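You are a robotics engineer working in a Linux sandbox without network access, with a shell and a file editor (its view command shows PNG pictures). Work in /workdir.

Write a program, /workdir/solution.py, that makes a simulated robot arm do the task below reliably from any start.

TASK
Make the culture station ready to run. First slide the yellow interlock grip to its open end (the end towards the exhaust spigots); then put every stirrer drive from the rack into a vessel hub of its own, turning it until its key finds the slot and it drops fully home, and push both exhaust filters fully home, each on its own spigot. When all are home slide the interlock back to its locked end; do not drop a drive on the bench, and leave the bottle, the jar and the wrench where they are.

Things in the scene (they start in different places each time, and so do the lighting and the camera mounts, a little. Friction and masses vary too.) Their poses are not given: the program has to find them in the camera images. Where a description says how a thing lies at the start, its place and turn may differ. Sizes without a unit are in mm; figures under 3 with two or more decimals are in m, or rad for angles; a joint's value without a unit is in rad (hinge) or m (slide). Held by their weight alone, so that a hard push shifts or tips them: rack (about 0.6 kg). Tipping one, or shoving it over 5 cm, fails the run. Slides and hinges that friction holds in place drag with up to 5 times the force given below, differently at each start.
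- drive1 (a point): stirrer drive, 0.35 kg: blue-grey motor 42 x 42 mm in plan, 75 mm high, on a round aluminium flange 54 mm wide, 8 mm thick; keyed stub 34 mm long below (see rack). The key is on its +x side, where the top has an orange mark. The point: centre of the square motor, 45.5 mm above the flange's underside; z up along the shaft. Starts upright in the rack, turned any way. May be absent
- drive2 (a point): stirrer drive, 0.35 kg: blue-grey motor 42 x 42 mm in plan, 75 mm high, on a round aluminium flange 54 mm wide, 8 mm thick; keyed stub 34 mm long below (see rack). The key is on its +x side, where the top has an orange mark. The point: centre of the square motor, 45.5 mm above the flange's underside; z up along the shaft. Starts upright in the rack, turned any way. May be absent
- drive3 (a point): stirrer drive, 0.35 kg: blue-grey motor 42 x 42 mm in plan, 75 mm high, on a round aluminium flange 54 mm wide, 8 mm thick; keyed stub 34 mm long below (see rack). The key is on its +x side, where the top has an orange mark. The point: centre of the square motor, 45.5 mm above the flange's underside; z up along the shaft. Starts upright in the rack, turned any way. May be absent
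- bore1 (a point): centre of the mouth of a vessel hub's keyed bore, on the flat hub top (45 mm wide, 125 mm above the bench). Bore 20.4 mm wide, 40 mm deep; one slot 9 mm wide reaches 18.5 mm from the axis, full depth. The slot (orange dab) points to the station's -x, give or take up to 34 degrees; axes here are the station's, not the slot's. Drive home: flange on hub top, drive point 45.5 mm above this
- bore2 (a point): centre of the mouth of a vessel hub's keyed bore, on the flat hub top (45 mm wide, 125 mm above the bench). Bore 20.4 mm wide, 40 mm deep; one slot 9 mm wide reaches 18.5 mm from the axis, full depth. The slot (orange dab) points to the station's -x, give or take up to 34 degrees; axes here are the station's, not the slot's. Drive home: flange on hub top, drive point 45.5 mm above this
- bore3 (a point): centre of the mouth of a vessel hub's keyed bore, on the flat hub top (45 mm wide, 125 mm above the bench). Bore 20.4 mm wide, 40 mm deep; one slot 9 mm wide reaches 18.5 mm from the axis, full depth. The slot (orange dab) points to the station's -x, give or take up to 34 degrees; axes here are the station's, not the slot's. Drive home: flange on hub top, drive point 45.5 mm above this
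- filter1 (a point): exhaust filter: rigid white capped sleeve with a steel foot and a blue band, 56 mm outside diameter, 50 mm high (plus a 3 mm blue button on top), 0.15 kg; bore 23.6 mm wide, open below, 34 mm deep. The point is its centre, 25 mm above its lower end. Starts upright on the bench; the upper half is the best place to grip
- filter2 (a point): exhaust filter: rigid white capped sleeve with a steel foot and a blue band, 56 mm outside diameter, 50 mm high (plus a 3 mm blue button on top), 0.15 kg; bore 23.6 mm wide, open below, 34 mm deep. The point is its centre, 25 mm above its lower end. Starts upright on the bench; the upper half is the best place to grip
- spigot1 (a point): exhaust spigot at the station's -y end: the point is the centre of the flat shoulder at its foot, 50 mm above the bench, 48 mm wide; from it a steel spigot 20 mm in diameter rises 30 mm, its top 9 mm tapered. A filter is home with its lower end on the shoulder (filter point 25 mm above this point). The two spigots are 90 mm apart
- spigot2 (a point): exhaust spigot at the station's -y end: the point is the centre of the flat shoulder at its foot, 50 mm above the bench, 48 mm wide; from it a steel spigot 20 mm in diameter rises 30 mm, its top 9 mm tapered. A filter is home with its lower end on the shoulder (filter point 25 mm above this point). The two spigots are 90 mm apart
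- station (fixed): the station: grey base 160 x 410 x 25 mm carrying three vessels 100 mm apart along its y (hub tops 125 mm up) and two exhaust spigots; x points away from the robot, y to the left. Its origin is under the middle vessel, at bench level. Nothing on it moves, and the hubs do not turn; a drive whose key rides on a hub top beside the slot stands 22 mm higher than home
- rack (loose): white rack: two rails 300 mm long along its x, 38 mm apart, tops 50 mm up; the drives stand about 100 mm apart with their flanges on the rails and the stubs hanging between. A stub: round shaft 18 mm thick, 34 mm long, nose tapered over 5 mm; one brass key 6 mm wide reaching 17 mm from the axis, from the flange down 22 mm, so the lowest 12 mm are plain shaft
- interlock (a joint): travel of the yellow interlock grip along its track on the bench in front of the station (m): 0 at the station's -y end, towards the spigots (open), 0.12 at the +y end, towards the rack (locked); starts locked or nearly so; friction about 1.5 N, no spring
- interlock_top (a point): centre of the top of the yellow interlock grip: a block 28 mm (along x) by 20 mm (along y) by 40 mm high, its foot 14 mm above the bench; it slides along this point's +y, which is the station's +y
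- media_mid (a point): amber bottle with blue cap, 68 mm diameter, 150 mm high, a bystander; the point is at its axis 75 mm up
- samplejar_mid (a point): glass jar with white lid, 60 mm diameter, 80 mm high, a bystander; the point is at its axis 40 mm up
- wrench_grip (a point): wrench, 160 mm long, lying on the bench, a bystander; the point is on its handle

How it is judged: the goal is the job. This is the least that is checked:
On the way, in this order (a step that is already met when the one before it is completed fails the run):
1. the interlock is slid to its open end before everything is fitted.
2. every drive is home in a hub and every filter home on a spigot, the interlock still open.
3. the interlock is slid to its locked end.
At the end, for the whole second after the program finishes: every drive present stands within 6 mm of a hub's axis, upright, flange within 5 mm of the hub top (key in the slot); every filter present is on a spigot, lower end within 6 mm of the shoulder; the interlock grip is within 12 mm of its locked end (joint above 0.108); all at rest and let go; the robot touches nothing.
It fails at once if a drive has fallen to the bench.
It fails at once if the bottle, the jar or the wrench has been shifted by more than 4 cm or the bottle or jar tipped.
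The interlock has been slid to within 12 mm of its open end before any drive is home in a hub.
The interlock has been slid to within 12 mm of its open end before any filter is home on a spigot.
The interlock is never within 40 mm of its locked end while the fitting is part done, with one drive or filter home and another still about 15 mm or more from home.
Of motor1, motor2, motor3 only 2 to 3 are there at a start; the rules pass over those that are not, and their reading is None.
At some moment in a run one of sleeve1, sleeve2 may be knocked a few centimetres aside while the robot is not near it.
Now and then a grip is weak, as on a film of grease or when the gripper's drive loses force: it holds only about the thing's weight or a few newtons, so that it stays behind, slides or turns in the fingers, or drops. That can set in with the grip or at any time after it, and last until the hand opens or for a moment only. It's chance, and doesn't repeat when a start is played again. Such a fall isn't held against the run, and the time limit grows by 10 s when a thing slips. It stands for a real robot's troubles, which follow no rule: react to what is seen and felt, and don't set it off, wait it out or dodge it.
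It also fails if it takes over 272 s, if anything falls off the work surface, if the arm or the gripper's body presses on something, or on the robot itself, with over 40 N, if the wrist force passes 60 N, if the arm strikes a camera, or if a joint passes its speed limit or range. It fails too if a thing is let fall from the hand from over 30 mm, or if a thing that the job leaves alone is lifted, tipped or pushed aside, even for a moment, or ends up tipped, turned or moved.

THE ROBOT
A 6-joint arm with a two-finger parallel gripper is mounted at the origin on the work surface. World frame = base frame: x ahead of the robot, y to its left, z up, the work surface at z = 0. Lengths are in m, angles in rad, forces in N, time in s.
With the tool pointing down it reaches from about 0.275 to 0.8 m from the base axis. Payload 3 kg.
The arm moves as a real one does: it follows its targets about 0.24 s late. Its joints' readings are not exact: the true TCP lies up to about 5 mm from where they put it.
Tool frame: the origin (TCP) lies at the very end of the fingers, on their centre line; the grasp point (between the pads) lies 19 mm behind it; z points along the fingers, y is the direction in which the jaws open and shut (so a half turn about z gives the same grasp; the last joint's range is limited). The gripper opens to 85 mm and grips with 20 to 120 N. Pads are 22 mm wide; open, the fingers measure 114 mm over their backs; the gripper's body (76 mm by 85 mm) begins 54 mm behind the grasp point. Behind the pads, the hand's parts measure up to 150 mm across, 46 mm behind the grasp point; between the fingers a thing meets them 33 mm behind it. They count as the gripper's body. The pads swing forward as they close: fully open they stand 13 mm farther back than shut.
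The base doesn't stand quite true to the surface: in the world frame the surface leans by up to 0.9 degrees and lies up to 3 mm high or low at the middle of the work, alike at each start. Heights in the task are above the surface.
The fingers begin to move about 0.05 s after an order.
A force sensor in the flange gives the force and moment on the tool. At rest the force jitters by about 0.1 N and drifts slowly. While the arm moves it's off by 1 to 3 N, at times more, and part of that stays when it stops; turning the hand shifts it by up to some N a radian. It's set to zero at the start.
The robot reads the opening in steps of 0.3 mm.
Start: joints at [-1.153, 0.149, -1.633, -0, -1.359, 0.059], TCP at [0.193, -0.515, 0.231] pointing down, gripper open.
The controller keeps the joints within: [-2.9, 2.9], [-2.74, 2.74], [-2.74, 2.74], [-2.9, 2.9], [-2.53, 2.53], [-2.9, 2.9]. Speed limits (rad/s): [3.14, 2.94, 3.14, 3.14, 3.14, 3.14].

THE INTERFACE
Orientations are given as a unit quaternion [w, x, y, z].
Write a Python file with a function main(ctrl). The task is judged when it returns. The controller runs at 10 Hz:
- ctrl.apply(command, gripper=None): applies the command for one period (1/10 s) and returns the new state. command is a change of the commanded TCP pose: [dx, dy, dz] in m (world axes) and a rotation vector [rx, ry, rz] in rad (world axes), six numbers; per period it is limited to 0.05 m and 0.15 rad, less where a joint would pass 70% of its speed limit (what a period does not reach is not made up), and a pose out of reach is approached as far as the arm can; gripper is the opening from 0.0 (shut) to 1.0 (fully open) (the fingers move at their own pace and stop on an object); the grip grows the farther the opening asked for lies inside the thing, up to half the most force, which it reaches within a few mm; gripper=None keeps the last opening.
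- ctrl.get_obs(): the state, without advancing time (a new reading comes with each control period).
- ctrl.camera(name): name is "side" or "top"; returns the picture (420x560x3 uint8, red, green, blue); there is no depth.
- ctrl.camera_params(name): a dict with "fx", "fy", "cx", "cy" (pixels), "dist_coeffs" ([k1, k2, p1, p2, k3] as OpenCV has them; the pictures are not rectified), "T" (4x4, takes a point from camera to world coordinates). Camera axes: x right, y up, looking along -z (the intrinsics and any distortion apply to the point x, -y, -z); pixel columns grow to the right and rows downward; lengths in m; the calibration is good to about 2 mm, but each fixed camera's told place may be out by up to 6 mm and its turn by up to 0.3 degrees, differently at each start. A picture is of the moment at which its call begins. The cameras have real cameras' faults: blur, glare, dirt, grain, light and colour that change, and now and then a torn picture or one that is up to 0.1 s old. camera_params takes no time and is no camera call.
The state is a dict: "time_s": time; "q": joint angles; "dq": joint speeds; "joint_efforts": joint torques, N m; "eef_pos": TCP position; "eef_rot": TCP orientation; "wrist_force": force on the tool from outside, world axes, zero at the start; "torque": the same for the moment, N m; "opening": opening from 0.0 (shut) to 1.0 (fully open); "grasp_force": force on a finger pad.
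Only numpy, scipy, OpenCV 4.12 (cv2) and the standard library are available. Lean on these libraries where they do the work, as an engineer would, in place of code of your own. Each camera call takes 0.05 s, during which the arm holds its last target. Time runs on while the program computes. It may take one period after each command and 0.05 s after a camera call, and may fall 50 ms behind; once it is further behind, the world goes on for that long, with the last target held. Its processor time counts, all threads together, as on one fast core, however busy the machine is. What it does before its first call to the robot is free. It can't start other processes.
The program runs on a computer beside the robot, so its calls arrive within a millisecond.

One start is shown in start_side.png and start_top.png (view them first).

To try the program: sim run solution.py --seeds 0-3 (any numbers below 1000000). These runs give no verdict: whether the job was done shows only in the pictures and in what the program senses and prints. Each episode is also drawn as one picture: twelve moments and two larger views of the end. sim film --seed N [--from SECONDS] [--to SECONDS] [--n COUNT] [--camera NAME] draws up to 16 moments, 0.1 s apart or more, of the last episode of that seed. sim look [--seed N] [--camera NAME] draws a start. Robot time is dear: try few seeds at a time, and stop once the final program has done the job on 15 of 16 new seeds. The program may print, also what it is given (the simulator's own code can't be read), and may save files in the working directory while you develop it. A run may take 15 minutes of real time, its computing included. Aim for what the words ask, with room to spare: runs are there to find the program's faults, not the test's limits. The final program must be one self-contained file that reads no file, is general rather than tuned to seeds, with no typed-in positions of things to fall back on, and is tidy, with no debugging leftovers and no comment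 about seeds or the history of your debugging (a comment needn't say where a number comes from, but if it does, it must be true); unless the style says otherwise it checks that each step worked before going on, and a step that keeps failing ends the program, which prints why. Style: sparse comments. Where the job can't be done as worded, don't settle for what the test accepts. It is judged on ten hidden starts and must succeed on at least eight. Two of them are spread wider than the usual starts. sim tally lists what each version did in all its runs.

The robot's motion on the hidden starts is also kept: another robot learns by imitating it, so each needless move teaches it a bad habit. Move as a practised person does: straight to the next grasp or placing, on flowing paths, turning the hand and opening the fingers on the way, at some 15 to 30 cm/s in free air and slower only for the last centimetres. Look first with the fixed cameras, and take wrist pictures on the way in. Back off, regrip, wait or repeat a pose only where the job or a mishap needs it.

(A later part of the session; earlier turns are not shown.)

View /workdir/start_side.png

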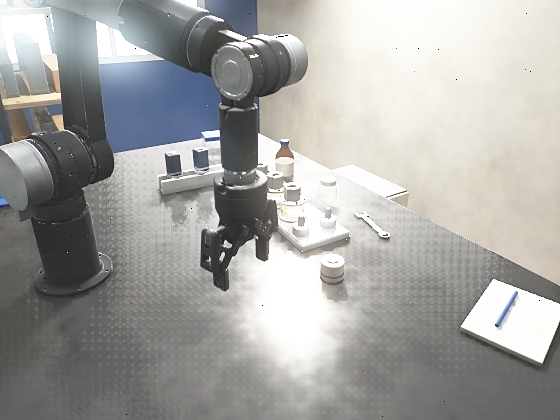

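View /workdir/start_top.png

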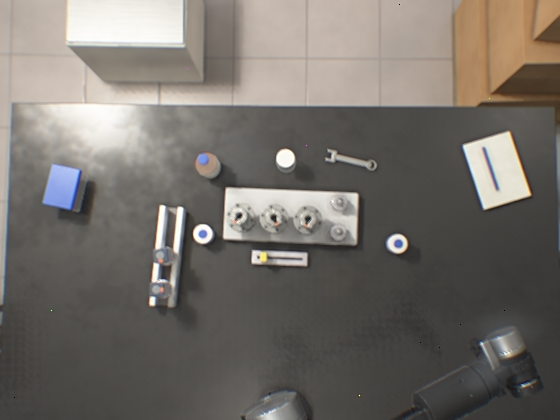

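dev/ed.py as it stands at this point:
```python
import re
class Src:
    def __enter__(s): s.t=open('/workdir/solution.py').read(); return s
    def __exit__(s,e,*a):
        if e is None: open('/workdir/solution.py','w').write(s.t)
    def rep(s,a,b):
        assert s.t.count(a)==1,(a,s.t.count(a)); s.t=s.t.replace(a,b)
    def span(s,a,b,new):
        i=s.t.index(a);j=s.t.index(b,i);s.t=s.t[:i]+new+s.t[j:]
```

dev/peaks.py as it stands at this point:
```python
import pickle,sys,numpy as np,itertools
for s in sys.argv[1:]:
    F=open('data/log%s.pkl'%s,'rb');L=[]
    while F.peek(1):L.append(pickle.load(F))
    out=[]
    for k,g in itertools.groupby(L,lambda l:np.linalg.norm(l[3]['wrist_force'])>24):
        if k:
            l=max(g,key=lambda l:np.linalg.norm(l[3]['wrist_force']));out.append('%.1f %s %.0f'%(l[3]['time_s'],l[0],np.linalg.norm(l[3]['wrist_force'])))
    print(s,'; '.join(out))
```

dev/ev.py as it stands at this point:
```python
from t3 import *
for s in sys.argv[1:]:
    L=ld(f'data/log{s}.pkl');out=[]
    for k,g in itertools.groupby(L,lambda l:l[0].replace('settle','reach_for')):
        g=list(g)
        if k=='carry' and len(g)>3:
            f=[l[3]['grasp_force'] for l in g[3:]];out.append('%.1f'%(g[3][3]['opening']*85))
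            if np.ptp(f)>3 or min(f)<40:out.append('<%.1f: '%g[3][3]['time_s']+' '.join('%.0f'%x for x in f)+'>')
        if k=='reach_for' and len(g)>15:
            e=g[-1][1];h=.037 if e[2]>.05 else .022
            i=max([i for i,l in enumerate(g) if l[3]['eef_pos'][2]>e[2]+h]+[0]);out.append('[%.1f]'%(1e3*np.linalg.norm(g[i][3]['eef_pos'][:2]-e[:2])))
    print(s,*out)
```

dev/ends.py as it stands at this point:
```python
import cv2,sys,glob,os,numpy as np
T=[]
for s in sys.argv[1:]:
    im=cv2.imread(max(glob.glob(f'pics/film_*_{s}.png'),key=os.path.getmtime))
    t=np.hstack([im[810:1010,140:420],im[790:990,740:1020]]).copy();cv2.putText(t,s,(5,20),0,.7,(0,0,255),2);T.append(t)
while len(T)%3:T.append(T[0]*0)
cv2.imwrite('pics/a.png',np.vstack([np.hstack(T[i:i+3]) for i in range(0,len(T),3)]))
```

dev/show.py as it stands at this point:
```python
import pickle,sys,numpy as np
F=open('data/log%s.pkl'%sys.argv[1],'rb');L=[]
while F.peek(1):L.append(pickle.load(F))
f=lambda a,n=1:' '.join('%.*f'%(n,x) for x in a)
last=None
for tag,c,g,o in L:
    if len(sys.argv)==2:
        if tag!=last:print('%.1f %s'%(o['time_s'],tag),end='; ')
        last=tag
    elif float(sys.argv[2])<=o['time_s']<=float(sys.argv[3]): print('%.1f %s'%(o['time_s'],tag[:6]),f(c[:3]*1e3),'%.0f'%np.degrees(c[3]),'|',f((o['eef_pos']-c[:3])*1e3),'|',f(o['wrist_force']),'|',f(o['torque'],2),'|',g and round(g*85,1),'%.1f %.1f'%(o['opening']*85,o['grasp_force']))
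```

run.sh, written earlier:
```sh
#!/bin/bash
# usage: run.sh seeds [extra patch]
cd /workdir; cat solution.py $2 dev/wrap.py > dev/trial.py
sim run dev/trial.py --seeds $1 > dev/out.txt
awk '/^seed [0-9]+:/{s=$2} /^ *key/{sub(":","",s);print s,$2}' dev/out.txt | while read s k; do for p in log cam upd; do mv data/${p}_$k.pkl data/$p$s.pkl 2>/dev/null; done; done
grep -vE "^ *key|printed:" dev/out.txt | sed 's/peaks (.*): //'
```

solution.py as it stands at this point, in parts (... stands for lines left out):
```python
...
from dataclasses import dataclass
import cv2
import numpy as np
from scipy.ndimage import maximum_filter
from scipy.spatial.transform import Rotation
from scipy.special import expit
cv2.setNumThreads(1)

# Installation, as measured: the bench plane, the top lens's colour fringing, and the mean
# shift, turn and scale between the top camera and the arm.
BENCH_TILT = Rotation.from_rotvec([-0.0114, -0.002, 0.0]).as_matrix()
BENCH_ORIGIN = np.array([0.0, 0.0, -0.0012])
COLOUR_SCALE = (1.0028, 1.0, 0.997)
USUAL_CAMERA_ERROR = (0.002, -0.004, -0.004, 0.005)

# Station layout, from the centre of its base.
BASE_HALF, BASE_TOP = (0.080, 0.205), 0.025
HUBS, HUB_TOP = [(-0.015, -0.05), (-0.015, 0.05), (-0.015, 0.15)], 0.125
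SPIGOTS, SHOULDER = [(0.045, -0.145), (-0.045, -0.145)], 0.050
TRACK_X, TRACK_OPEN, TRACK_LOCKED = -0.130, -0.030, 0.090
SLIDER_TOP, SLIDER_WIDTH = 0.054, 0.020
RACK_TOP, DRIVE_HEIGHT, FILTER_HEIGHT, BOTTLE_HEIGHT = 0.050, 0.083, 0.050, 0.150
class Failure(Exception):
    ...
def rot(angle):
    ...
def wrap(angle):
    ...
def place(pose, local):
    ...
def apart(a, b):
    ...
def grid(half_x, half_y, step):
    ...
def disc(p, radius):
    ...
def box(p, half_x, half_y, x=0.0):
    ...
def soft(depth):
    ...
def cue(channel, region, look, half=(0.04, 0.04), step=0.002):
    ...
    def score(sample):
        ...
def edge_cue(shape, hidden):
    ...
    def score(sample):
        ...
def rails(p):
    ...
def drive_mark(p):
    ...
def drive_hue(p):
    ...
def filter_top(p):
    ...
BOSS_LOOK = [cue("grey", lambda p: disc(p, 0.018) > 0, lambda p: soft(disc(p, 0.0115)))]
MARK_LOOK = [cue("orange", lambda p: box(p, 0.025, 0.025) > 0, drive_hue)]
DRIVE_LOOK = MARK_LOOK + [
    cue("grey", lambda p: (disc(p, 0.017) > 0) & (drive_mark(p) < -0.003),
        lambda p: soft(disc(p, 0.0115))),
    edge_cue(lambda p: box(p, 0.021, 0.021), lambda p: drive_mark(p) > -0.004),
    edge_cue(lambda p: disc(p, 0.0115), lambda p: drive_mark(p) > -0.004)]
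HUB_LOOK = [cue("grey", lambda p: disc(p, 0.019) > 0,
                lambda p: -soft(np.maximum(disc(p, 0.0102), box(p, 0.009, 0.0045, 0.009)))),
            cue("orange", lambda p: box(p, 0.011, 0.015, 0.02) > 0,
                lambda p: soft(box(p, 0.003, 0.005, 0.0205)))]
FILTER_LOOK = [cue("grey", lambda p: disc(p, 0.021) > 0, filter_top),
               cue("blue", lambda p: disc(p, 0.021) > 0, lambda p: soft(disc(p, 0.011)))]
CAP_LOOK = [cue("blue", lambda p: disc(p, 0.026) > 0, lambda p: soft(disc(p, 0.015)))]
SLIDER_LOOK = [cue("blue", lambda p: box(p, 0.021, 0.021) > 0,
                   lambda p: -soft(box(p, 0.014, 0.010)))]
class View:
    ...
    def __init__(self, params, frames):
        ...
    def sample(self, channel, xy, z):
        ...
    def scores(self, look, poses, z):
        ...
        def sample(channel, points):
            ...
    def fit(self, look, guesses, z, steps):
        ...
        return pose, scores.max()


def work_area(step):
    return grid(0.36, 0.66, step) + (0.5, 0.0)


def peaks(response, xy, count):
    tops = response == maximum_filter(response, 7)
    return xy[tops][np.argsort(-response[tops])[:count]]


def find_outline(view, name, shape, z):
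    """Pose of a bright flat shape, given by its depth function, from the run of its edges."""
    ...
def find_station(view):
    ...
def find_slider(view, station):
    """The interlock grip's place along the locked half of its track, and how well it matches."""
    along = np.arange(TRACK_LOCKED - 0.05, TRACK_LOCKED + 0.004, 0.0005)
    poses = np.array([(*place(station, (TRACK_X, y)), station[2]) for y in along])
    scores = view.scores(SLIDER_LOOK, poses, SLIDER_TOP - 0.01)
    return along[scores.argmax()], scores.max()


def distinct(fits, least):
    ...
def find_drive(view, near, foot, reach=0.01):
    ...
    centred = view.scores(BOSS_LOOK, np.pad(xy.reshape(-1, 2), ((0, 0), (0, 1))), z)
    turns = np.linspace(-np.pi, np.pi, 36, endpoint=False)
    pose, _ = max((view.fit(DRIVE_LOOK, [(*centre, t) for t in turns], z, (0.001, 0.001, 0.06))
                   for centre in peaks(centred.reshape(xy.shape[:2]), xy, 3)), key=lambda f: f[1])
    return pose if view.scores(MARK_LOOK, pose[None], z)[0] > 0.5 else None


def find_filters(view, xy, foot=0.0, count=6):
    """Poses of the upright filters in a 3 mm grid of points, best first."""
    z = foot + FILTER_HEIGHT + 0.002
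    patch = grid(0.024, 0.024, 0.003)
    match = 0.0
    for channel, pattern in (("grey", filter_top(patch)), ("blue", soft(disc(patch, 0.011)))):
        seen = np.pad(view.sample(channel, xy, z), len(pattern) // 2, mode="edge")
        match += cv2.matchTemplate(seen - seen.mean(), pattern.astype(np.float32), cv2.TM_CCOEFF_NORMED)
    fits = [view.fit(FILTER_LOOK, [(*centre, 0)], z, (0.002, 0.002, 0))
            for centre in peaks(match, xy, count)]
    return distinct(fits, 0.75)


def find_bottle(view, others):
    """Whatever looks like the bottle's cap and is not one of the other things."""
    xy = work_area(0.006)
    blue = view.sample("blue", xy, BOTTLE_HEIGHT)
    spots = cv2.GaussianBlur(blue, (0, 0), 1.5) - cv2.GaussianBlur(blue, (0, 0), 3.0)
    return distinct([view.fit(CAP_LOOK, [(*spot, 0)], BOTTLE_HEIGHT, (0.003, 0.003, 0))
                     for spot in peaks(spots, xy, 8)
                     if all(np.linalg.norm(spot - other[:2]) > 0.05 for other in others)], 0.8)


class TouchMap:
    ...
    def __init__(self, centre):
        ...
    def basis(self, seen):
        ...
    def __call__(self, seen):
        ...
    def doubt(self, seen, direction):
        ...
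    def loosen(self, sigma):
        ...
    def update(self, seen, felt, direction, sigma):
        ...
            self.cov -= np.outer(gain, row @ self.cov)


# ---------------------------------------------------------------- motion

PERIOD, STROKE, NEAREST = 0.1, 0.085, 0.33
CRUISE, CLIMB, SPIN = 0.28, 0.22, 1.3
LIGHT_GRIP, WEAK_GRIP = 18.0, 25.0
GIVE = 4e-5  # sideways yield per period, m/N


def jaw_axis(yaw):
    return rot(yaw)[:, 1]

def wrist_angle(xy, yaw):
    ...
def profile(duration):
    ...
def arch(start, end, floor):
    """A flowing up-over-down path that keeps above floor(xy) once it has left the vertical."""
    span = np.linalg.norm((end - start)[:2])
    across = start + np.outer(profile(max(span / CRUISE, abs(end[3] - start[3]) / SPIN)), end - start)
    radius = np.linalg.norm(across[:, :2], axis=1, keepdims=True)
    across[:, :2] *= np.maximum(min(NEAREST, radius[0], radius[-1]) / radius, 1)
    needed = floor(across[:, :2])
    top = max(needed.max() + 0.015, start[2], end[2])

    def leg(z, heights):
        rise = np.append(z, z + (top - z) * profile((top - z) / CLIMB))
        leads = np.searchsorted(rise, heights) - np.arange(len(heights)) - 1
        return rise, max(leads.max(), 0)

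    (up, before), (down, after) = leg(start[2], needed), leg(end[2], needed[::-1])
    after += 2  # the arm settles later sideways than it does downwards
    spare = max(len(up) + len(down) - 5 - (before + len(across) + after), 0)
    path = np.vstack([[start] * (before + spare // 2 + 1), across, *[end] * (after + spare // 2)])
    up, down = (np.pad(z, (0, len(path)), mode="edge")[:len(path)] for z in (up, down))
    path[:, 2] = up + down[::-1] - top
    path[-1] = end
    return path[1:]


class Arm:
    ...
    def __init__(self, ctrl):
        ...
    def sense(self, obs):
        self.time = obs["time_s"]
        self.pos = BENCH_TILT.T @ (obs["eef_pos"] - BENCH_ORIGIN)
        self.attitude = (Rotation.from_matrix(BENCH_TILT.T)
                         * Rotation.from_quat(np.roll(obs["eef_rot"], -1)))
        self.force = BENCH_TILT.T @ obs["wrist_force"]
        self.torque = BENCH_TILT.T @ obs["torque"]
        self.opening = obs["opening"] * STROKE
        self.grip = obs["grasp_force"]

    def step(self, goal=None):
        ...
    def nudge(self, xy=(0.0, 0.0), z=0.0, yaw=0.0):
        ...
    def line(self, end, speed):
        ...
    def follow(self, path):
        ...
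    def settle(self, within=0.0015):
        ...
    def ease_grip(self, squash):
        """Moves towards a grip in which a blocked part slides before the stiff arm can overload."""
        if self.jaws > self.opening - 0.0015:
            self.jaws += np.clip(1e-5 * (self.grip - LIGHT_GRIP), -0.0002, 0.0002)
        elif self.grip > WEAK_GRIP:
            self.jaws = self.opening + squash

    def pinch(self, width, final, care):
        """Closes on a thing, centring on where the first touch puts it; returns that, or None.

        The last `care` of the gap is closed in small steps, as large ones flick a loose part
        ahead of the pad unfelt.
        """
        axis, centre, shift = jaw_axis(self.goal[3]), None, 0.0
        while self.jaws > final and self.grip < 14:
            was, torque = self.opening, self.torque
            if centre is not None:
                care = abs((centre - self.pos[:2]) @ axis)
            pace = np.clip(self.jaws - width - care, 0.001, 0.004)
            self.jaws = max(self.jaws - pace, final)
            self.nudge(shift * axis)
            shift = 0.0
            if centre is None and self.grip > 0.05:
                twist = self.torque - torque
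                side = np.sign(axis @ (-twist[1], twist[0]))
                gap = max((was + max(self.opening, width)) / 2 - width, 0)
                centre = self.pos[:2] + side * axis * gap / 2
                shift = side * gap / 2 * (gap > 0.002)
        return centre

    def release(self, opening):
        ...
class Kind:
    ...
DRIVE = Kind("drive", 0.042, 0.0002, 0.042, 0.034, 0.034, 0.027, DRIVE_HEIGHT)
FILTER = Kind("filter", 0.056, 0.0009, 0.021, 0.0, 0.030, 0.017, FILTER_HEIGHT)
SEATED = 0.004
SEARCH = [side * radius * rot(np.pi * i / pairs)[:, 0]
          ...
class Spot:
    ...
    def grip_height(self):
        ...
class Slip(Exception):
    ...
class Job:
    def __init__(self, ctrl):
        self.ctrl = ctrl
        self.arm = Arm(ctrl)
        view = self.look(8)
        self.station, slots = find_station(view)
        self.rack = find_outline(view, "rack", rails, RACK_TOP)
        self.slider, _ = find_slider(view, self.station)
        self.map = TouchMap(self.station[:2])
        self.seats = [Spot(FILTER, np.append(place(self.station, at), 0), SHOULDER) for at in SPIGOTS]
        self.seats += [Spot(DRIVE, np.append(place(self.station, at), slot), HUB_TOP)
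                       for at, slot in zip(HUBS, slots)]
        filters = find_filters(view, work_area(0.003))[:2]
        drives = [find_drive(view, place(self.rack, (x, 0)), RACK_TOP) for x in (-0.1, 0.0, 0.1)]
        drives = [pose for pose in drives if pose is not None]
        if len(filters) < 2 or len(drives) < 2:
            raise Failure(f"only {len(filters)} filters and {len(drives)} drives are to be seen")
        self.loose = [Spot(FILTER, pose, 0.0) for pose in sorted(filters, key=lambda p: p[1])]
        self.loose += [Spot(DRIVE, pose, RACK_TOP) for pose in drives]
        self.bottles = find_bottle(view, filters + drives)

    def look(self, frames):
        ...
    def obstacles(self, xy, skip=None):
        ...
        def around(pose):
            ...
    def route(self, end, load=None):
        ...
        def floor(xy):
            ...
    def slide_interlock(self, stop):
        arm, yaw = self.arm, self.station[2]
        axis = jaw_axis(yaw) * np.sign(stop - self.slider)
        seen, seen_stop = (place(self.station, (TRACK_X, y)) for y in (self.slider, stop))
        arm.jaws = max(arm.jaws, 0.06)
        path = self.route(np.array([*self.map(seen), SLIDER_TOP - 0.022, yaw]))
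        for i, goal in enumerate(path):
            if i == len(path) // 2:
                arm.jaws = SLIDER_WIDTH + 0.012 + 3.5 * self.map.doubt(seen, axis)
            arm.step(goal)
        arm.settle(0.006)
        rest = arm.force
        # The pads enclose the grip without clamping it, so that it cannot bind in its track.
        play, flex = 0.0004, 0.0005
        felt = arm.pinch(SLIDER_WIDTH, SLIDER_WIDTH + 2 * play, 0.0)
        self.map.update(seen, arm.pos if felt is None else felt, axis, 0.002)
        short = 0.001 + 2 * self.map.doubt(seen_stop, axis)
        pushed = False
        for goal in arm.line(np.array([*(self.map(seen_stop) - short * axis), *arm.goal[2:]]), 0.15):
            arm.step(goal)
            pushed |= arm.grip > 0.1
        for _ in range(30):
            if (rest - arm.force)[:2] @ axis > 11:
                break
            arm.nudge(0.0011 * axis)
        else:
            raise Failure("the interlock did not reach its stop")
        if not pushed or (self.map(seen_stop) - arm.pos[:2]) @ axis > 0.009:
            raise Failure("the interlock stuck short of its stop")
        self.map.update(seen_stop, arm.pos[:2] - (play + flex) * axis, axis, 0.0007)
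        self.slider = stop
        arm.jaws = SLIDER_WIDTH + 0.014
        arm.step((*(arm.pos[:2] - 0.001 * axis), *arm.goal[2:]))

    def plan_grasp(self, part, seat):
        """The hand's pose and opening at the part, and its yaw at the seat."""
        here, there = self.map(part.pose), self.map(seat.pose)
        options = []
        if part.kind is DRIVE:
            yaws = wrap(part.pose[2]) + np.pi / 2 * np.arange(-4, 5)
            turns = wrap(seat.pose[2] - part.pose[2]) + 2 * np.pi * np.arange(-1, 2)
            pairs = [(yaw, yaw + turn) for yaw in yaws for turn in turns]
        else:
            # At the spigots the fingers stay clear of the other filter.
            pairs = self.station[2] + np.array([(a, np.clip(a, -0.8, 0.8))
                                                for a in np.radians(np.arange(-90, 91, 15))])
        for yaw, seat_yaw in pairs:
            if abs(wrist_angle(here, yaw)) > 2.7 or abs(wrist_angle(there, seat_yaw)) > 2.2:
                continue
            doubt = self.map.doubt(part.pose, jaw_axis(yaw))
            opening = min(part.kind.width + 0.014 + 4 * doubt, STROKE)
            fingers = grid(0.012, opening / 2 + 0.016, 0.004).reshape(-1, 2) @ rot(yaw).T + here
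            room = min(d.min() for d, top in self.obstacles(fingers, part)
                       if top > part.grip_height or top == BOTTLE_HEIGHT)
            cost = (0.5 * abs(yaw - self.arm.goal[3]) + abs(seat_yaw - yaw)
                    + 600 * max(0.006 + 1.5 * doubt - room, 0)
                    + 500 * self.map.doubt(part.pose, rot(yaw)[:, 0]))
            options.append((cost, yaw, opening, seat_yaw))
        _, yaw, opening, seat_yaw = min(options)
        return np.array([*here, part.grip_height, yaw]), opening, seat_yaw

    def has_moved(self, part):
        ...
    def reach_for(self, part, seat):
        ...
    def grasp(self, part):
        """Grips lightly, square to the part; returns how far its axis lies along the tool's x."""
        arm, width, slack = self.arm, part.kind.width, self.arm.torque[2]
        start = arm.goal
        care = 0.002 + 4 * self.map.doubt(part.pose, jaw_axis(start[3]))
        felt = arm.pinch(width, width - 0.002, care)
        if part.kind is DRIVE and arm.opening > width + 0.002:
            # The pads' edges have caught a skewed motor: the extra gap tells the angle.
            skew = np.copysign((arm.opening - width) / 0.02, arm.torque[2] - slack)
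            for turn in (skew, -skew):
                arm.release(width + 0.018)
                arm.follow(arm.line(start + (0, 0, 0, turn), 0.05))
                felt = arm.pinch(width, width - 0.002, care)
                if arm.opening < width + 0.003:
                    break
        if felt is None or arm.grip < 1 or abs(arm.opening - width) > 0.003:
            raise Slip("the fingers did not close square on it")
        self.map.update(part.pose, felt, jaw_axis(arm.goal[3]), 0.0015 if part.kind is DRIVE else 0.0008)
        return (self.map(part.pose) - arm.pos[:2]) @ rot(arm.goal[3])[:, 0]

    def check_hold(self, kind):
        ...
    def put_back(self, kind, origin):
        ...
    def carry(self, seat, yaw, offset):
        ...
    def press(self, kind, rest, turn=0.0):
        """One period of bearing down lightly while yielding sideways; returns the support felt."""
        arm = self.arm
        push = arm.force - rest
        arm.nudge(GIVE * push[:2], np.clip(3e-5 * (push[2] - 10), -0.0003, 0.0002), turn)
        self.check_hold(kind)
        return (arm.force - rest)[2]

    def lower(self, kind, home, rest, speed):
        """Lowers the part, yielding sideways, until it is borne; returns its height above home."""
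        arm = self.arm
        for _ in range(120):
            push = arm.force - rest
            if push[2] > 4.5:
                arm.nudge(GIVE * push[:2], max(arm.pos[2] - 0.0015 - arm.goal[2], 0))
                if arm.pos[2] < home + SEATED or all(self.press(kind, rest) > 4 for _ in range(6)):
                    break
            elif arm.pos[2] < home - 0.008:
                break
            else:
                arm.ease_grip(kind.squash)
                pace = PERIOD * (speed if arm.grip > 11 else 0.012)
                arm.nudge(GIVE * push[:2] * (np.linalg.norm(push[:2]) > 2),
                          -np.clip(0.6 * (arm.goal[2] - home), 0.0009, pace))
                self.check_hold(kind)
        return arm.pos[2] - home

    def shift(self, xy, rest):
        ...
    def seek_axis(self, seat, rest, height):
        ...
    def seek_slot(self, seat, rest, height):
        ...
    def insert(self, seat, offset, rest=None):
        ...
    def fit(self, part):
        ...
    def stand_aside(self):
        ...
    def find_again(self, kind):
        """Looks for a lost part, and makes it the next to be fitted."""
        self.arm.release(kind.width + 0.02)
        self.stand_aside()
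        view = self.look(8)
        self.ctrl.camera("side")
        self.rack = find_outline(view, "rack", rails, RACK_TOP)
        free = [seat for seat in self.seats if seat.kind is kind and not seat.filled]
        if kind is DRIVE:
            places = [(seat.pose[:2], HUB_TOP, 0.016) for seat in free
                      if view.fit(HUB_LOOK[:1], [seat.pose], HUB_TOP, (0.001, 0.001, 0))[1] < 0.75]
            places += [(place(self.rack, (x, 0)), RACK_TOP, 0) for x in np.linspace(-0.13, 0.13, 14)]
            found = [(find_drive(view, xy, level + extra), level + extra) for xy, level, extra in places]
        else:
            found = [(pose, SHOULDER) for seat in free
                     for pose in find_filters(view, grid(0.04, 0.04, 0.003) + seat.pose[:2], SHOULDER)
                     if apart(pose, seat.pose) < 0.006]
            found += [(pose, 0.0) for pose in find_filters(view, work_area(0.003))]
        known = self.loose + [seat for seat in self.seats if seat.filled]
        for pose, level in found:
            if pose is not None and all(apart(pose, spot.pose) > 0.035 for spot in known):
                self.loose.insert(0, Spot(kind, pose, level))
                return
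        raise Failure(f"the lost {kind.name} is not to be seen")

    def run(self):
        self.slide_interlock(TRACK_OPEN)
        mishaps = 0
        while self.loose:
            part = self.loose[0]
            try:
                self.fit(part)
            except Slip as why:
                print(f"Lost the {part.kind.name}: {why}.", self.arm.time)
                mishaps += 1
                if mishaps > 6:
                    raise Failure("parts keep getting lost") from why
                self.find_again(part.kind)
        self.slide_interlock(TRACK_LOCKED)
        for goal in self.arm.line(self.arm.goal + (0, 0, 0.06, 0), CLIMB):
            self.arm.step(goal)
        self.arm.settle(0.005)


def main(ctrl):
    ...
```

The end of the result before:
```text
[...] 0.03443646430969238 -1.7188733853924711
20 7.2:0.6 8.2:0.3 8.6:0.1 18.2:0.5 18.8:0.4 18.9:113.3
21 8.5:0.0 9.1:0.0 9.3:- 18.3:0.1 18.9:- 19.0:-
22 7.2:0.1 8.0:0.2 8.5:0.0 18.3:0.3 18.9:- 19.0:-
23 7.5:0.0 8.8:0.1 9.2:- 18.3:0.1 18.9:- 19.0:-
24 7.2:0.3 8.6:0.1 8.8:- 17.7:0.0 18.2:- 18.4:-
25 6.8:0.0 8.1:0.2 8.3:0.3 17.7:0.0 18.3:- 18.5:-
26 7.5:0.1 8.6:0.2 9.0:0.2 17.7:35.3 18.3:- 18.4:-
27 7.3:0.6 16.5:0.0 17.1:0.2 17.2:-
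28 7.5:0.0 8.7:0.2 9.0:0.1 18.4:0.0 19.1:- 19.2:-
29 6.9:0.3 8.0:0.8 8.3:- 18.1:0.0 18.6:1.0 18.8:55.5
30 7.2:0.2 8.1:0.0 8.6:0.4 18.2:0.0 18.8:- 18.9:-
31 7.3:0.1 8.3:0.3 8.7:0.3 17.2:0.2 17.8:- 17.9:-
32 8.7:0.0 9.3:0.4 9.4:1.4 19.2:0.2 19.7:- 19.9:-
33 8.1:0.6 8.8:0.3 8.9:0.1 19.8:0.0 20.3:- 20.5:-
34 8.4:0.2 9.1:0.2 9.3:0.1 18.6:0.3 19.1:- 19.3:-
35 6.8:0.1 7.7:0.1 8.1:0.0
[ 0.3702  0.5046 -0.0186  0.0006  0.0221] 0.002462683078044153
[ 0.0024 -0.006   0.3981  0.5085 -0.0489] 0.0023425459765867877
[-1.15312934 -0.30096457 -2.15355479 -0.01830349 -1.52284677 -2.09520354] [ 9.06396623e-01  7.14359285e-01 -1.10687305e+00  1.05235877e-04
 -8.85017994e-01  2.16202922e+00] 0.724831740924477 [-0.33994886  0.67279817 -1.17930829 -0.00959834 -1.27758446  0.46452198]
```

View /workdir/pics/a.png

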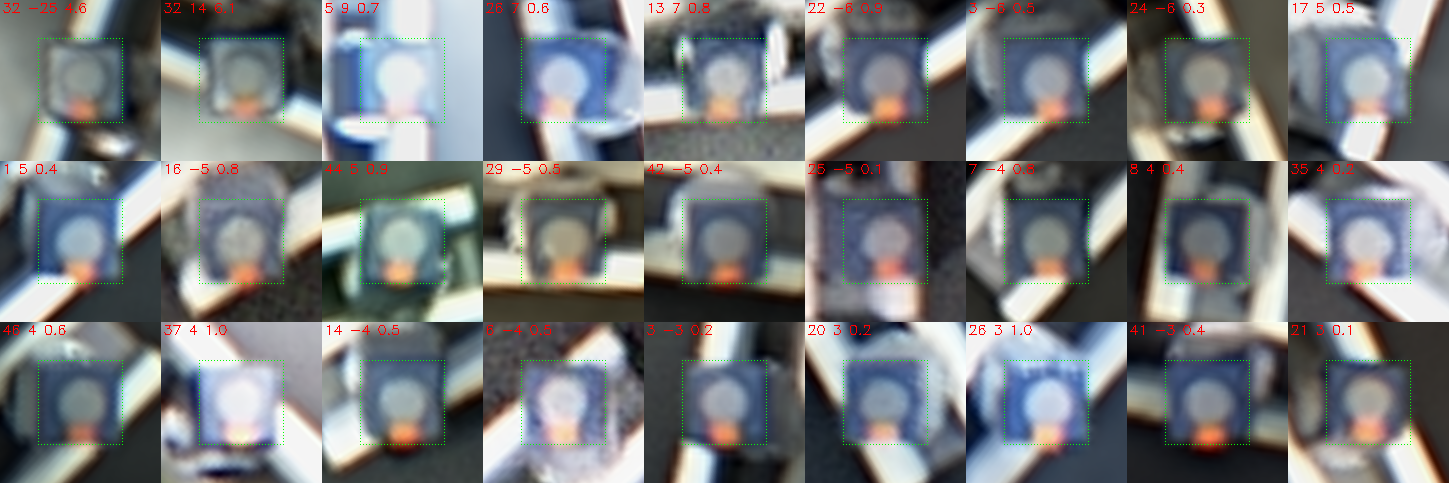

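```bash
cd /workdir; cat > dev/e.py <<'E'
from ed import Src
with Src() as s:
    s.span("def find_filters","def find_bottle",'''def find_filters(view, xy, foot=0.0, count=6):
    """Poses of the upright filters in a 3 mm grid of points, best first."""
    z = foot + FILTER_HEIGHT + 0.002
    half = 0.033 if foot < BASE_TOP else 0.018  # the outline does not show on the pale station
    pattern = filter_top(grid(half, half, 0.003)).astype(np.float32)
    grey = np.pad(view.sample("grey", xy, z), len(pattern) // 2, mode="edge")
    match = cv2.matchTemplate(grey - grey.mean(), pattern, cv2.TM_CCOEFF_NORMED)
    return distinct([view.fit(FILTER_LOOK, [(*centre, 0)], z, (0.002, 0.002, 0))
                     for centre in peaks(match, xy, count, 0.55)], 0.8)


''')
    s.rep("def peaks(response, xy, count):\n    tops = response == maximum_filter(response, 7)","def peaks(response, xy, count, least=-np.inf):\n    tops = (response == maximum_filter(response, 7)) & (response > least)")
    s.rep("track, and how well it matches.","track.")
    s.rep("    scores = view.scores(SLIDER_LOOK, poses, SLIDER_TOP - 0.01)\n    return along[scores.argmax()], scores.max()","    return along[view.scores(SLIDER_LOOK, poses, SLIDER_TOP - 0.01).argmax()]")
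    s.rep("self.slider, _ =","self.slider =")
    s.rep("(0.002, -0.004, -0.004, 0.005)","(0.0025, -0.005, -0.0045, 0.005)")
    s.rep("LIGHT_GRIP, WEAK_GRIP = 18.0, 25.0","FIRST_GRIP, LIGHT_GRIP, WEAK_GRIP = 9.0, 14.0, 25.0")
    s.rep("arm.grip > 11 else","arm.grip > FIRST_GRIP else")
    s.rep("        if self.jaws > self.opening - 0.0015:\n","        if self.grip < 0.2:\n            self.jaws -= 0.0007\n        elif self.jaws > self.opening - 0.0015:\n")
    s.rep("while self.jaws > final and self.grip < 14:","while self.jaws > final and (final > width or self.grip < FIRST_GRIP):")
    s.rep("0.001, 0.004)\n","0.001, 0.004) if self.jaws > width else 0.0006\n")
    s.rep("    path[-1] = end\n",'''    # The arm bows outwards as it descends.
    sinking = np.minimum(np.gradient(path[:, 2]), 0)[:, None]
    path[:, :2] += 0.17 * sinking * end[:2] / np.linalg.norm(end[:2])
    path[-1] = end
''')
    s.rep("-0.0003, 0.0002), turn)","-0.0003, 0.0006), turn)")
    s.rep("            if push[2] > 4.5:","            if push[2] > (4.5 if arm.pos[2] > home else 2.5):")
    s.span("            opening = min(part.kind.width","            cost =",'''            opening = min(part.kind.width + 0.022 + 4 * doubt, STROKE)
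            room = self.room(part, yaw, opening)
''')
    s.rep("    def plan_grasp",'''    def room(self, part, yaw, opening):
        """The least gap between the fingers or knuckles around a part and anything else."""
        gaps = []
        for half_x, back, rise in ((0.012, 0.016, 0.005), (0.02, 0.033, 0.045)):
            xy = grid(half_x, opening / 2 + back, 0.004).reshape(-1, 2) @ rot(yaw).T
            gaps += [gap.min() for gap, top in self.obstacles(xy + self.map(part.pose), part)
                     if top > part.grip_height + rise]
        return min(gaps, default=np.inf)

    def plan_grasp''')
    s.rep("arm.release(width + 0.018)","arm.release(width + 0.026)")
    s.rep("np.copysign((arm.opening - width) / 0.02,","np.copysign(min((arm.opening - width) / 0.02, 0.45),")
    s.rep('        self.ctrl.camera("side")\n','')
    s.rep(', self.arm.time)',')');s.rep('        self.time = obs["time_s"]\n','')
    s.span("            found = [(pose, SHOULDER)","        known =",'''            base = grid(*BASE_HALF, 0.003) @ rot(self.station[2]).T + self.station[:2]
            found = [(pose, SHOULDER) for pose in find_filters(view, base, SHOULDER, 10)
                     if any(apart(pose, seat.pose) < 0.006 for seat in free)]
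            found += [(pose, 0.0) for pose in find_filters(view, work_area(0.003))
                      if box((pose - self.station)[:2] @ rot(self.station[2]), *BASE_HALF) < 0]
            found += [(pose, BASE_TOP) for pose in find_filters(view, base, BASE_TOP, 10)
                      if all(apart(pose, seat.pose) > 0.04 for seat in self.seats)]
''')
    s.rep("        self.arm = Arm(ctrl)\n        view = self.look(8)\n",'''        self.arm = Arm(ctrl)
        try:
            self.survey(self.look(8))
        except Failure:
            self.survey(self.look(24))

    def survey(self, view):
''')
    s.rep("mishaps > 6","mishaps > 4")
E
python3 dev/e.py
cat > dev/inj.py <<'E'

# dev only: injected faults, one per part
PLANS=[['off','high','skew','slot','off'],['late','stay','high','late','stay'],['off2','high','high2','stay','highslot']]
_N={'n':-1,'f':None,'c':0};_fit=Job.fit;_pg=Job.plan_grasp;_ca=Job.carry;_ch=Job.check_hold
def fit(s,part):
    n=sum(x.filled for x in s.seats);_N['c']=0
    _N['f']=PLANS[PLAN][n] if n>_N['n'] else None;_N['n']=n
    print('--',part.kind.name,_N['f'],round(s.ctrl.n,1));_fit(s,part)
def pg(s,part,seat):
    e,o,y=_pg(s,part,seat);f=_N['f']
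    if f=='high':e[2]+=.014 if part.kind is FILTER else .015
    if f=='high2':e[2]+=.029
    if f=='highslot':e[2]+=.012;y-=.2
    if f=='skew':e[3]+=.27;y+=.27
    if f=='slot':y+=.3
    return e,o,y
def ca(s,seat,yaw,off):
    return _ca(s,seat,yaw,off+{'off':.0075 if seat.kind is FILTER else .006,'off2':-.011}.get(_N['f'],0))
def ch(s,kind):
    import sys
    _N['c']+=1;fr=sys._getframe(1)
    if _N['f']=='stay' and _N['c']==1 or _N['f']=='late' and fr.f_code.co_name=='lower' and s.arm.pos[2]-fr.f_locals['home']<.027:
        s.arm.jaws=kind.width+.004;s.arm.step();s.arm.step();raise Slip('injected')
    _ch(s,kind)
Job.fit=fit;Job.plan_grasp=pg;Job.carry=ca;Job.check_hold=ch
E
i=0; for s in 38 39 40; do (cat dev/inj.py; echo "PLAN=$i") > dev/inj_.py; dev/run.sh $s dev/inj_.py; i=$((i+1)); done; dev/run.sh 32; python3 dev/peaks.py 38 39 40 32; python3 dev/ev.py 38 39 40 32; python3 dev/ends.py 38 39 40 32
```

View /workdir/pics/a.png

```text
seed 38: ran (86.29 s, 0.19 s of it while the program computed)
  {'wrist_N': 46.62, 'joint_speed': 0.47}
    -- filter off 7.2
    -- filter high 17.2
    -- drive skew 26.6
    -- drive slot 38.6
    The drive stopped 28 mm high: feeling for the axis.
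    The drive stopped 28 mm high: feeling for the slot.
    -- drive off 57.2
    The drive stopped 29 mm high: feeling for the axis.
    The station is ready to run.
    innov 3.5 -1.0 0.2 -5.0 3.2 -1.2 -0.3 -0.6 0.3 -2.0 -0.1 -0.4 0.1 2.6 -2.5 -1.9 0.4 -1.5 -0.4 map [-2.1 -6.3 -0.4  2.9]
seed 38 drawn, picture: /workdir/pics/film_92_38.png
1 run
seed 39: ran (95.8 s, 1.2 s of it while the program computed)
  {'wrist_N': 20.15, 'joint_speed': 0.47}
    -- filter late 7.4
    Lost the filter: injected.
    -- filter None 20.0
    -- filter stay 25.2
    Lost the filter: injected.
    -- filter None 33.9
    -- drive high 43.0
    The drive stopped 13 mm high: feeling for the slot.
    -- drive late 54.3
    Lost the drive: injected.
    -- drive None 62.8
    -- drive stay 71.7
    Lost the drive: injected.
    -- drive None 79.5
    The station is ready to run.
    innov -5.2 -0.6 -1.7 -0.1 1.6 0.9 0.7 -0.2 0.2 -0.2 0.8 0.5 -0.4 -1.7 0.8 0.9 -0.2 -1.1 0.3 1.0 -0.0 -0.1 0.3 map [ 1.4  0.3 -5.4  5.4]
seed 39 drawn, picture: /workdir/pics/film_93_39.png
1 run
seed 40: stopped at 38.71 s: the force at the wrist passed 60 N (38.71 s, 0.2 s of it while the program computed)
  {'wrist_N': 60.36, 'joint_speed': 0.27}
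    -- filter off2 7.8
    The filter stopped 28 mm high: feeling for the axis.
    -- filter high 21.6
    -- drive high2 31.2
    innov -9.5 1.8 10.0 3.9 -9.5 3.1 0.3 0.1 5.1 map [16.7 -3.3 -6.   7.8]
seed 40 drawn, picture: /workdir/pics/film_94_40.png
1 run
seed 32: ran (52.83 s, 0.12 s of it while the program computed)
  {'wrist_N': 24.19, 'joint_speed': 0.4}
    The station is ready to run.
    innov 9.7 0.7 1.8 0.5 -0.3 1.1 0.5 0.0 -2.3 -0.8 -0.6 -2.3 0.2 -0.2 -0.3 -0.2 map [  4.6 -15.   -5.4   4.3]
seed 32 drawn, picture: /workdir/pics/film_95_32.png
1 run
38 26.0 press 47; 46.3 lower 28
39 
40 30.5 press 59; 38.7 carry 102
32 22.7 carry 24
38 [0.9] 54.1 [4.6] 53.3 [1.2] 41.1 [0.9] 41.4 [1.3] 41.1
39 [2.4] 54.1 [1.3] [3.2] [4.1] 54.1 [3.3] 40.9 [0.7] 41.6 <58.9: 13> [4.5] 41.4 [2.0] [6.3] 41.6
40 [2.0] 54.1 [1.0] 53.0 [5.5] 40.1 <36.1: 64 64 64 64 64 64 64 64 64 64 64 64 64 64 64 64 64 64 64 64 64 64 64 64 64 64 75>
32 [1.5] 54.1 [2.7] 54.1 [2.0] 41.1 [1.4] 41.1
```

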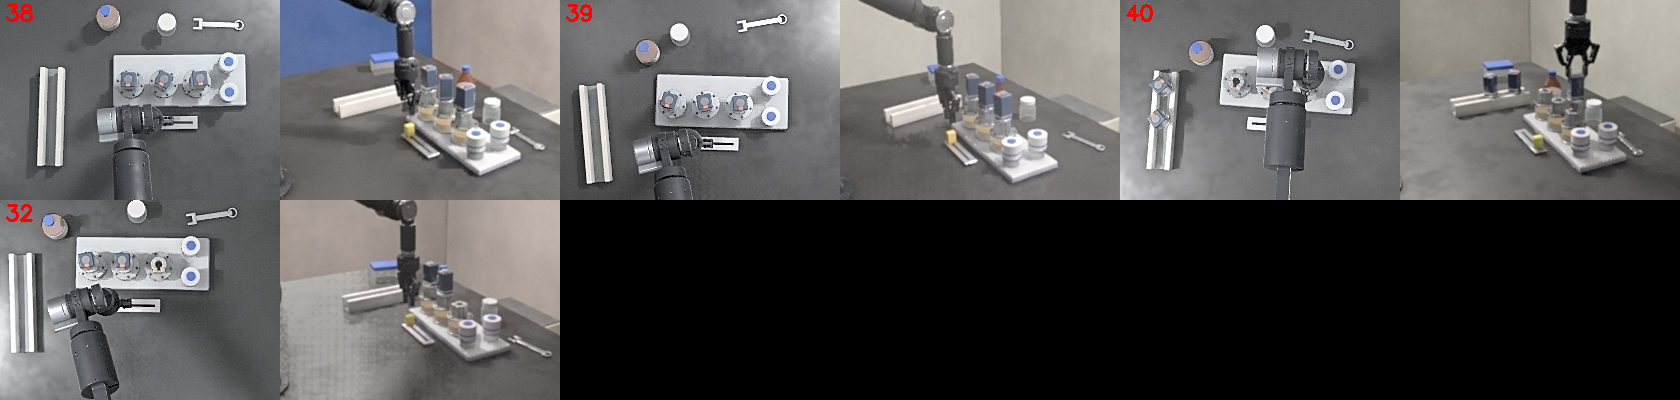

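```bash
cd /workdir; python3 dev/show.py 40 28.7 31.2; echo; python3 dev/show.py 38 24.9 26.6; echo; python3 dev/show.py 38 45.6 50.5 | awk 'NR<14||NR%2'
```

```text
28.7 carry 559.8 -181.1 143.0 -50 | 3.8 13.2 42.3 | -0.1 -1.1 -0.6 | -0.04 -0.01 0.02 | 52.0 53.0 61.8
28.8 carry 560.3 -181.2 126.5 -50 | 4.6 5.2 44.0 | -0.7 -0.6 -0.7 | -0.03 -0.03 0.02 | 52.0 53.0 61.7
28.9 carry 561.1 -181.5 114.5 -50 | 1.6 2.1 36.8 | -0.7 0.5 -1.7 | -0.01 0.03 0.01 | 52.0 53.0 61.7
29.0 carry 562.0 -181.8 108.5 -50 | -0.4 1.4 25.6 | -1.2 0.9 -1.4 | 0.02 0.02 -0.00 | 52.0 53.0 61.7
29.1 carry 562.6 -182.0 107.0 -50 | -1.0 0.8 14.6 | -0.1 -0.6 -1.9 | 0.02 0.00 0.02 | 52.0 53.0 61.7
29.2 insert 562.6 -182.0 107.0 -50 | -0.6 0.2 7.2 | -0.1 -0.0 -1.3 | -0.01 0.02 -0.00 | 52.2 53.0 61.7
29.3 lower 562.6 -182.0 104.0 -50 | -0.1 -0.1 6.6 | -0.7 -0.4 -1.5 | 0.01 -0.02 0.01 | 52.4 53.0 61.7
29.4 lower 562.6 -182.0 101.0 -50 | 0.3 -0.4 7.4 | -0.2 -0.0 -0.9 | 0.01 -0.00 0.01 | 52.6 53.0 61.7
29.5 lower 562.6 -182.0 98.0 -50 | 0.4 -0.4 7.7 | -0.2 -0.5 -1.0 | 0.02 -0.01 0.01 | 52.8 53.0 61.7
29.6 lower 562.6 -182.0 95.0 -50 | 0.2 -0.4 7.6 | 0.1 -0.3 -0.6 | 0.02 0.01 0.00 | 53.0 53.3 59.5
29.7 lower 562.6 -182.0 92.0 -50 | 0.2 -0.0 7.4 | 0.1 -0.1 -1.3 | 0.01 -0.00 0.01 | 53.2 53.3 54.6
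29.8 lower 562.6 -182.0 89.0 -50 | 0.2 -0.0 7.4 | 0.5 -0.5 -1.0 | 0.01 0.01 0.01 | 53.4 53.6 49.7
29.9 lower 562.6 -182.0 86.0 -50 | 0.2 0.0 7.3 | -0.2 -0.7 -0.5 | 0.04 0.00 0.01 | 53.6 53.8 44.9
30.0 lower 562.6 -182.0 83.0 -50 | 0.2 -0.0 7.3 | -0.6 -0.5 -1.2 | 0.00 -0.03 0.02 | 53.8 53.8 40.1
30.1 lower 562.6 -182.0 80.0 -50 | 0.2 0.0 7.3 | 0.1 -0.6 -0.7 | 0.01 0.01 -0.00 | 54.0 54.1 35.4
30.2 lower 562.6 -182.0 77.0 -50 | 0.2 -0.0 7.3 | -0.5 -0.8 -1.4 | 0.01 -0.03 0.02 | 54.2 54.3 30.7
30.3 lower 562.6 -182.0 74.0 -50 | 0.3 0.0 9.4 | -4.6 4.9 37.8 | 1.01 1.27 -0.02 | 54.4 54.6 29.5
30.4 lower 562.4 -181.8 81.9 -50 | 0.6 -0.2 1.3 | -10.9 7.4 57.7 | 1.52 2.64 -0.00 | 54.4 54.6 30.7
30.5 press 562.0 -181.5 82.5 -50 | 1.0 -0.5 0.7 | -11.2 7.5 57.7 | 1.52 2.67 0.00 | 54.4 54.6 30.7
30.6 press 561.5 -181.3 83.1 -50 | 1.5 -0.7 0.1 | -11.3 7.7 57.6 | 1.53 2.68 0.00 | 54.4 54.6 30.7
30.7 press 561.1 -181.0 83.7 -50 | 1.9 -1.0 -0.5 | -11.2 7.7 57.5 | 1.51 2.67 -0.01 | 54.4 54.6 30.7
30.8 press 560.6 -180.7 84.3 -50 | 2.4 -1.3 -1.0 | -10.4 6.6 46.5 | 1.31 2.47 -0.00 | 54.4 54.6 29.9
30.9 press 560.2 -180.5 84.9 -50 | 2.8 -1.6 -1.5 | -6.9 3.8 33.5 | 0.80 1.72 0.02 | 54.4 54.6 28.9
31.0 press 560.0 -180.3 85.5 -50 | 2.9 -1.6 -2.0 | 2.7 0.8 24.8 | 0.28 -0.22 -0.01 | 54.4 54.6 28.1
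31.1 releas 560.0 -180.3 85.5 -50 | 1.6 -1.3 -2.9 | 0.2 -1.1 1.3 | 0.01 -0.01 0.01 | 70.0 60.4 0.0
31.2 releas 560.0 -180.3 85.5 -50 | -0.6 -0.7 -4.8 | -0.2 -0.8 -0.5 | -0.01 0.01 0.00 | 70.0 69.8 0.0

25.0 lower 559.4 -218.6 98.0 -44 | -0.1 -0.4 7.7 | -1.0 -1.5 -0.6 | -0.30 0.39 -0.02 | 52.8 53.3 63.1
25.1 lower 559.3 -218.6 95.0 -44 | -0.1 -0.4 7.5 | -2.2 -2.3 -0.6 | -0.47 0.55 -0.00 | 53.0 53.3 61.7
25.2 lower 559.2 -218.7 92.0 -44 | -0.1 -0.3 7.4 | -2.1 -2.0 -0.3 | -0.52 0.59 -0.02 | 53.2 53.3 56.5
25.3 lower 559.1 -218.8 89.0 -44 | 0.1 -0.3 7.4 | -2.3 -2.2 -0.3 | -0.53 0.62 -0.02 | 53.4 53.6 51.2
25.4 lower 559.0 -218.9 86.0 -44 | 0.2 -0.2 7.4 | -1.9 -2.1 -0.3 | -0.54 0.60 -0.02 | 53.6 53.8 46.0
25.5 lower 558.9 -219.0 83.0 -44 | 0.2 -0.2 7.4 | -2.5 -2.2 -0.5 | -0.50 0.58 -0.02 | 53.8 54.1 40.9
25.6 lower 558.8 -219.1 80.0 -44 | 0.4 -0.0 7.4 | -2.5 -2.2 -0.4 | -0.44 0.51 -0.00 | 54.0 54.1 35.9
25.7 lower 558.7 -219.2 77.0 -44 | 0.5 0.0 8.4 | -6.9 4.4 34.2 | 0.53 1.59 -0.06 | 54.2 54.3 33.5
25.8 lower 558.4 -219.1 83.9 -44 | 0.9 -0.1 1.4 | -11.9 5.8 45.0 | 0.76 2.55 -0.06 | 54.2 54.3 34.1
25.9 press 557.9 -218.9 84.5 -44 | 1.4 -0.4 0.9 | -11.6 5.8 44.9 | 0.77 2.55 -0.06 | 54.2 54.3 34.1
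26.0 press 557.4 -218.7 85.1 -44 | 1.9 -0.6 0.2 | -11.7 5.9 45.1 | 0.78 2.55 -0.06 | 54.2 54.3 34.1
26.1 press 557.0 -218.5 85.7 -44 | 2.4 -0.8 -0.4 | -11.7 6.0 44.9 | 0.79 2.54 -0.06 | 54.2 54.3 34.1
26.2 press 556.5 -218.3 86.3 -44 | 2.8 -1.0 -1.0 | -11.6 5.8 44.9 | 0.77 2.55 -0.07 | 54.2 54.3 34.1
26.3 press 556.0 -218.1 86.9 -44 | 3.2 -1.1 -1.5 | -2.8 2.4 32.5 | 0.16 0.84 -0.05 | 54.2 54.3 33.1
26.4 press 555.9 -218.0 87.5 -44 | 3.2 -1.2 -2.0 | 2.9 -0.2 23.9 | -0.31 -0.18 -0.02 | 54.2 54.3 32.3
26.5 releas 555.9 -218.0 87.5 -44 | 2.0 -0.7 -3.0 | 0.2 -0.1 1.4 | 0.00 -0.01 -0.03 | 70.0 60.2 0.0
26.6 releas 555.9 -218.0 87.5 -44 | -0.1 -0.1 -4.8 | 0.6 0.6 0.4 | 0.02 -0.01 -0.03 | 70.0 69.8 0.0

45.7 lower 583.8 -21.8 201.0 -100 | 0.3 0.2 7.3 | -0.3 0.1 -2.8 | 0.00 -0.00 -0.01 | 41.9 42.1 23.8
45.8 lower 583.8 -21.8 198.0 -100 | 0.3 0.0 7.6 | 0.2 0.1 -2.4 | 0.02 -0.01 -0.00 | 42.0 42.1 19.6
45.9 lower 583.8 -21.8 195.0 -100 | 0.2 -0.1 7.6 | -0.4 -0.1 -3.4 | 0.01 0.02 0.01 | 42.1 42.1 17.3
46.0 lower 583.8 -21.8 192.0 -100 | 0.2 -0.2 7.5 | -0.6 -0.1 -2.7 | -0.05 0.07 0.03 | 42.1 42.1 16.1
46.1 lower 583.8 -21.8 189.0 -100 | -0.2 -0.3 7.5 | -0.8 -0.2 0.7 | 0.03 0.03 0.00 | 42.2 42.1 0.0
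46.2 lower 583.8 -21.8 187.8 -100 | 0.5 -0.2 7.1 | -5.0 1.3 20.5 | 0.32 1.48 -0.01 | 41.5 41.9 18.1
46.3 lower 583.7 -21.7 193.4 -100 | 0.9 -0.3 1.3 | -6.2 2.0 27.6 | 0.44 2.00 -0.03 | 41.5 41.9 21.4
46.4 press 583.5 -21.7 194.0 -100 | 1.2 -0.3 0.6 | -5.7 2.0 25.6 | 0.41 1.87 -0.01 | 41.5 41.9 21.9
46.5 press 583.3 -21.6 194.5 -100 | 1.4 -0.4 0.1 | -5.5 1.9 25.7 | 0.42 1.88 -0.02 | 41.5 41.9 21.9
46.6 press 583.1 -21.5 195.1 -100 | 1.5 -0.5 -0.5 | -5.5 1.7 25.7 | 0.40 1.88 -0.03 | 41.5 41.9 21.9
46.7 press 582.9 -21.5 195.7 -100 | 1.7 -0.5 -1.1 | -5.7 2.0 25.6 | 0.41 1.87 -0.03 | 41.5 41.9 21.9
46.8 press 582.7 -21.4 196.2 -100 | 1.9 -0.6 -1.6 | -5.6 1.9 25.8 | 0.40 1.87 -0.03 | 41.5 41.9 21.9
46.9 press 582.5 -21.3 196.8 -100 | 2.1 -0.7 -2.2 | -5.6 1.8 25.4 | 0.39 1.86 -0.01 | 41.5 41.9 21.9
47.1 shift 582.5 -21.3 199.8 -100 | 1.8 -0.7 -5.2 | 0.0 1.3 24.5 | 0.19 0.41 -0.02 | 41.5 41.9 18.7
47.3 shift 583.2 -21.3 199.8 -100 | 0.8 -0.8 -5.2 | 3.4 0.5 24.6 | 0.11 -0.43 -0.00 | 41.5 41.9 17.2
47.5 shift 585.7 -21.3 199.8 -100 | -1.8 -0.7 -4.9 | 2.0 0.5 11.6 | 0.07 -0.37 0.02 | 41.5 41.9 15.7
47.7 shift 587.4 -21.3 199.8 -100 | -3.7 -0.7 -3.7 | -0.8 0.1 -3.6 | 0.02 0.05 0.01 | 41.5 41.9 15.6
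47.9 shift 587.5 -21.3 199.8 -100 | -2.5 -0.7 -1.4 | -6.8 2.1 -4.8 | 0.56 1.58 0.01 | 41.5 41.9 19.0
48.1 shift 582.5 -21.3 202.8 -100 | 2.7 -0.7 -4.3 | -7.2 2.2 -4.0 | 0.58 1.77 -0.01 | 41.5 41.9 19.5
48.3 shift 582.4 -21.3 202.8 -100 | 2.7 -0.7 -3.7 | -5.7 1.8 -4.3 | 0.52 1.29 0.01 | 41.5 41.9 18.5
48.5 lower 582.4 -21.2 201.6 -100 | 2.6 -0.8 -1.0 | -5.4 2.4 -4.1 | 0.54 1.30 0.01 | 41.5 41.9 18.5
48.7 lower 582.1 -21.1 199.2 -100 | 1.6 -1.0 1.0 | -0.6 0.3 -4.0 | 0.01 -0.00 0.02 | 41.6 41.9 15.6
48.9 lower 582.1 -21.1 196.8 -100 | 0.3 -1.1 2.9 | 0.4 0.2 -3.7 | 0.06 -0.10 0.00 | 41.6 41.9 15.4
49.1 lower 582.1 -21.1 194.4 -100 | 0.1 -1.1 3.4 | 0.5 0.8 -3.2 | 0.10 -0.12 0.02 | 41.6 41.9 15.3
49.3 lower 582.1 -21.1 192.0 -100 | 0.1 -1.0 4.2 | -0.1 0.6 -3.4 | 0.08 -0.06 0.02 | 41.7 41.9 15.4
49.5 lower 582.1 -21.1 189.6 -100 | 0.4 -1.0 5.7 | -2.2 0.9 6.8 | 0.14 0.52 0.03 | 41.7 41.9 17.9
49.7 press 582.0 -21.0 194.0 -100 | 0.9 -1.1 1.1 | -2.3 1.2 12.3 | 0.18 0.72 0.01 | 41.7 41.9 19.1
49.9 press 581.9 -20.9 194.3 -100 | 1.0 -1.2 0.9 | -2.6 1.0 12.1 | 0.18 0.74 0.01 | 41.7 41.9 19.1
50.1 press 581.8 -20.8 194.6 -100 | 1.1 -1.3 0.5 | -2.5 1.2 12.2 | 0.17 0.71 0.02 | 41.7 41.9 19.1
50.3 press 581.7 -20.7 195.0 -99 | 1.2 -1.4 0.1 | -2.6 1.3 12.4 | 0.18 0.72 0.02 | 41.7 41.9 19.1
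50.5 press 581.5 -20.6 195.3 -97 | 1.3 -1.4 -0.1 | -1.4 1.8 12.7 | 0.36 0.68 -0.02 | 41.7 41.9 19.1
```

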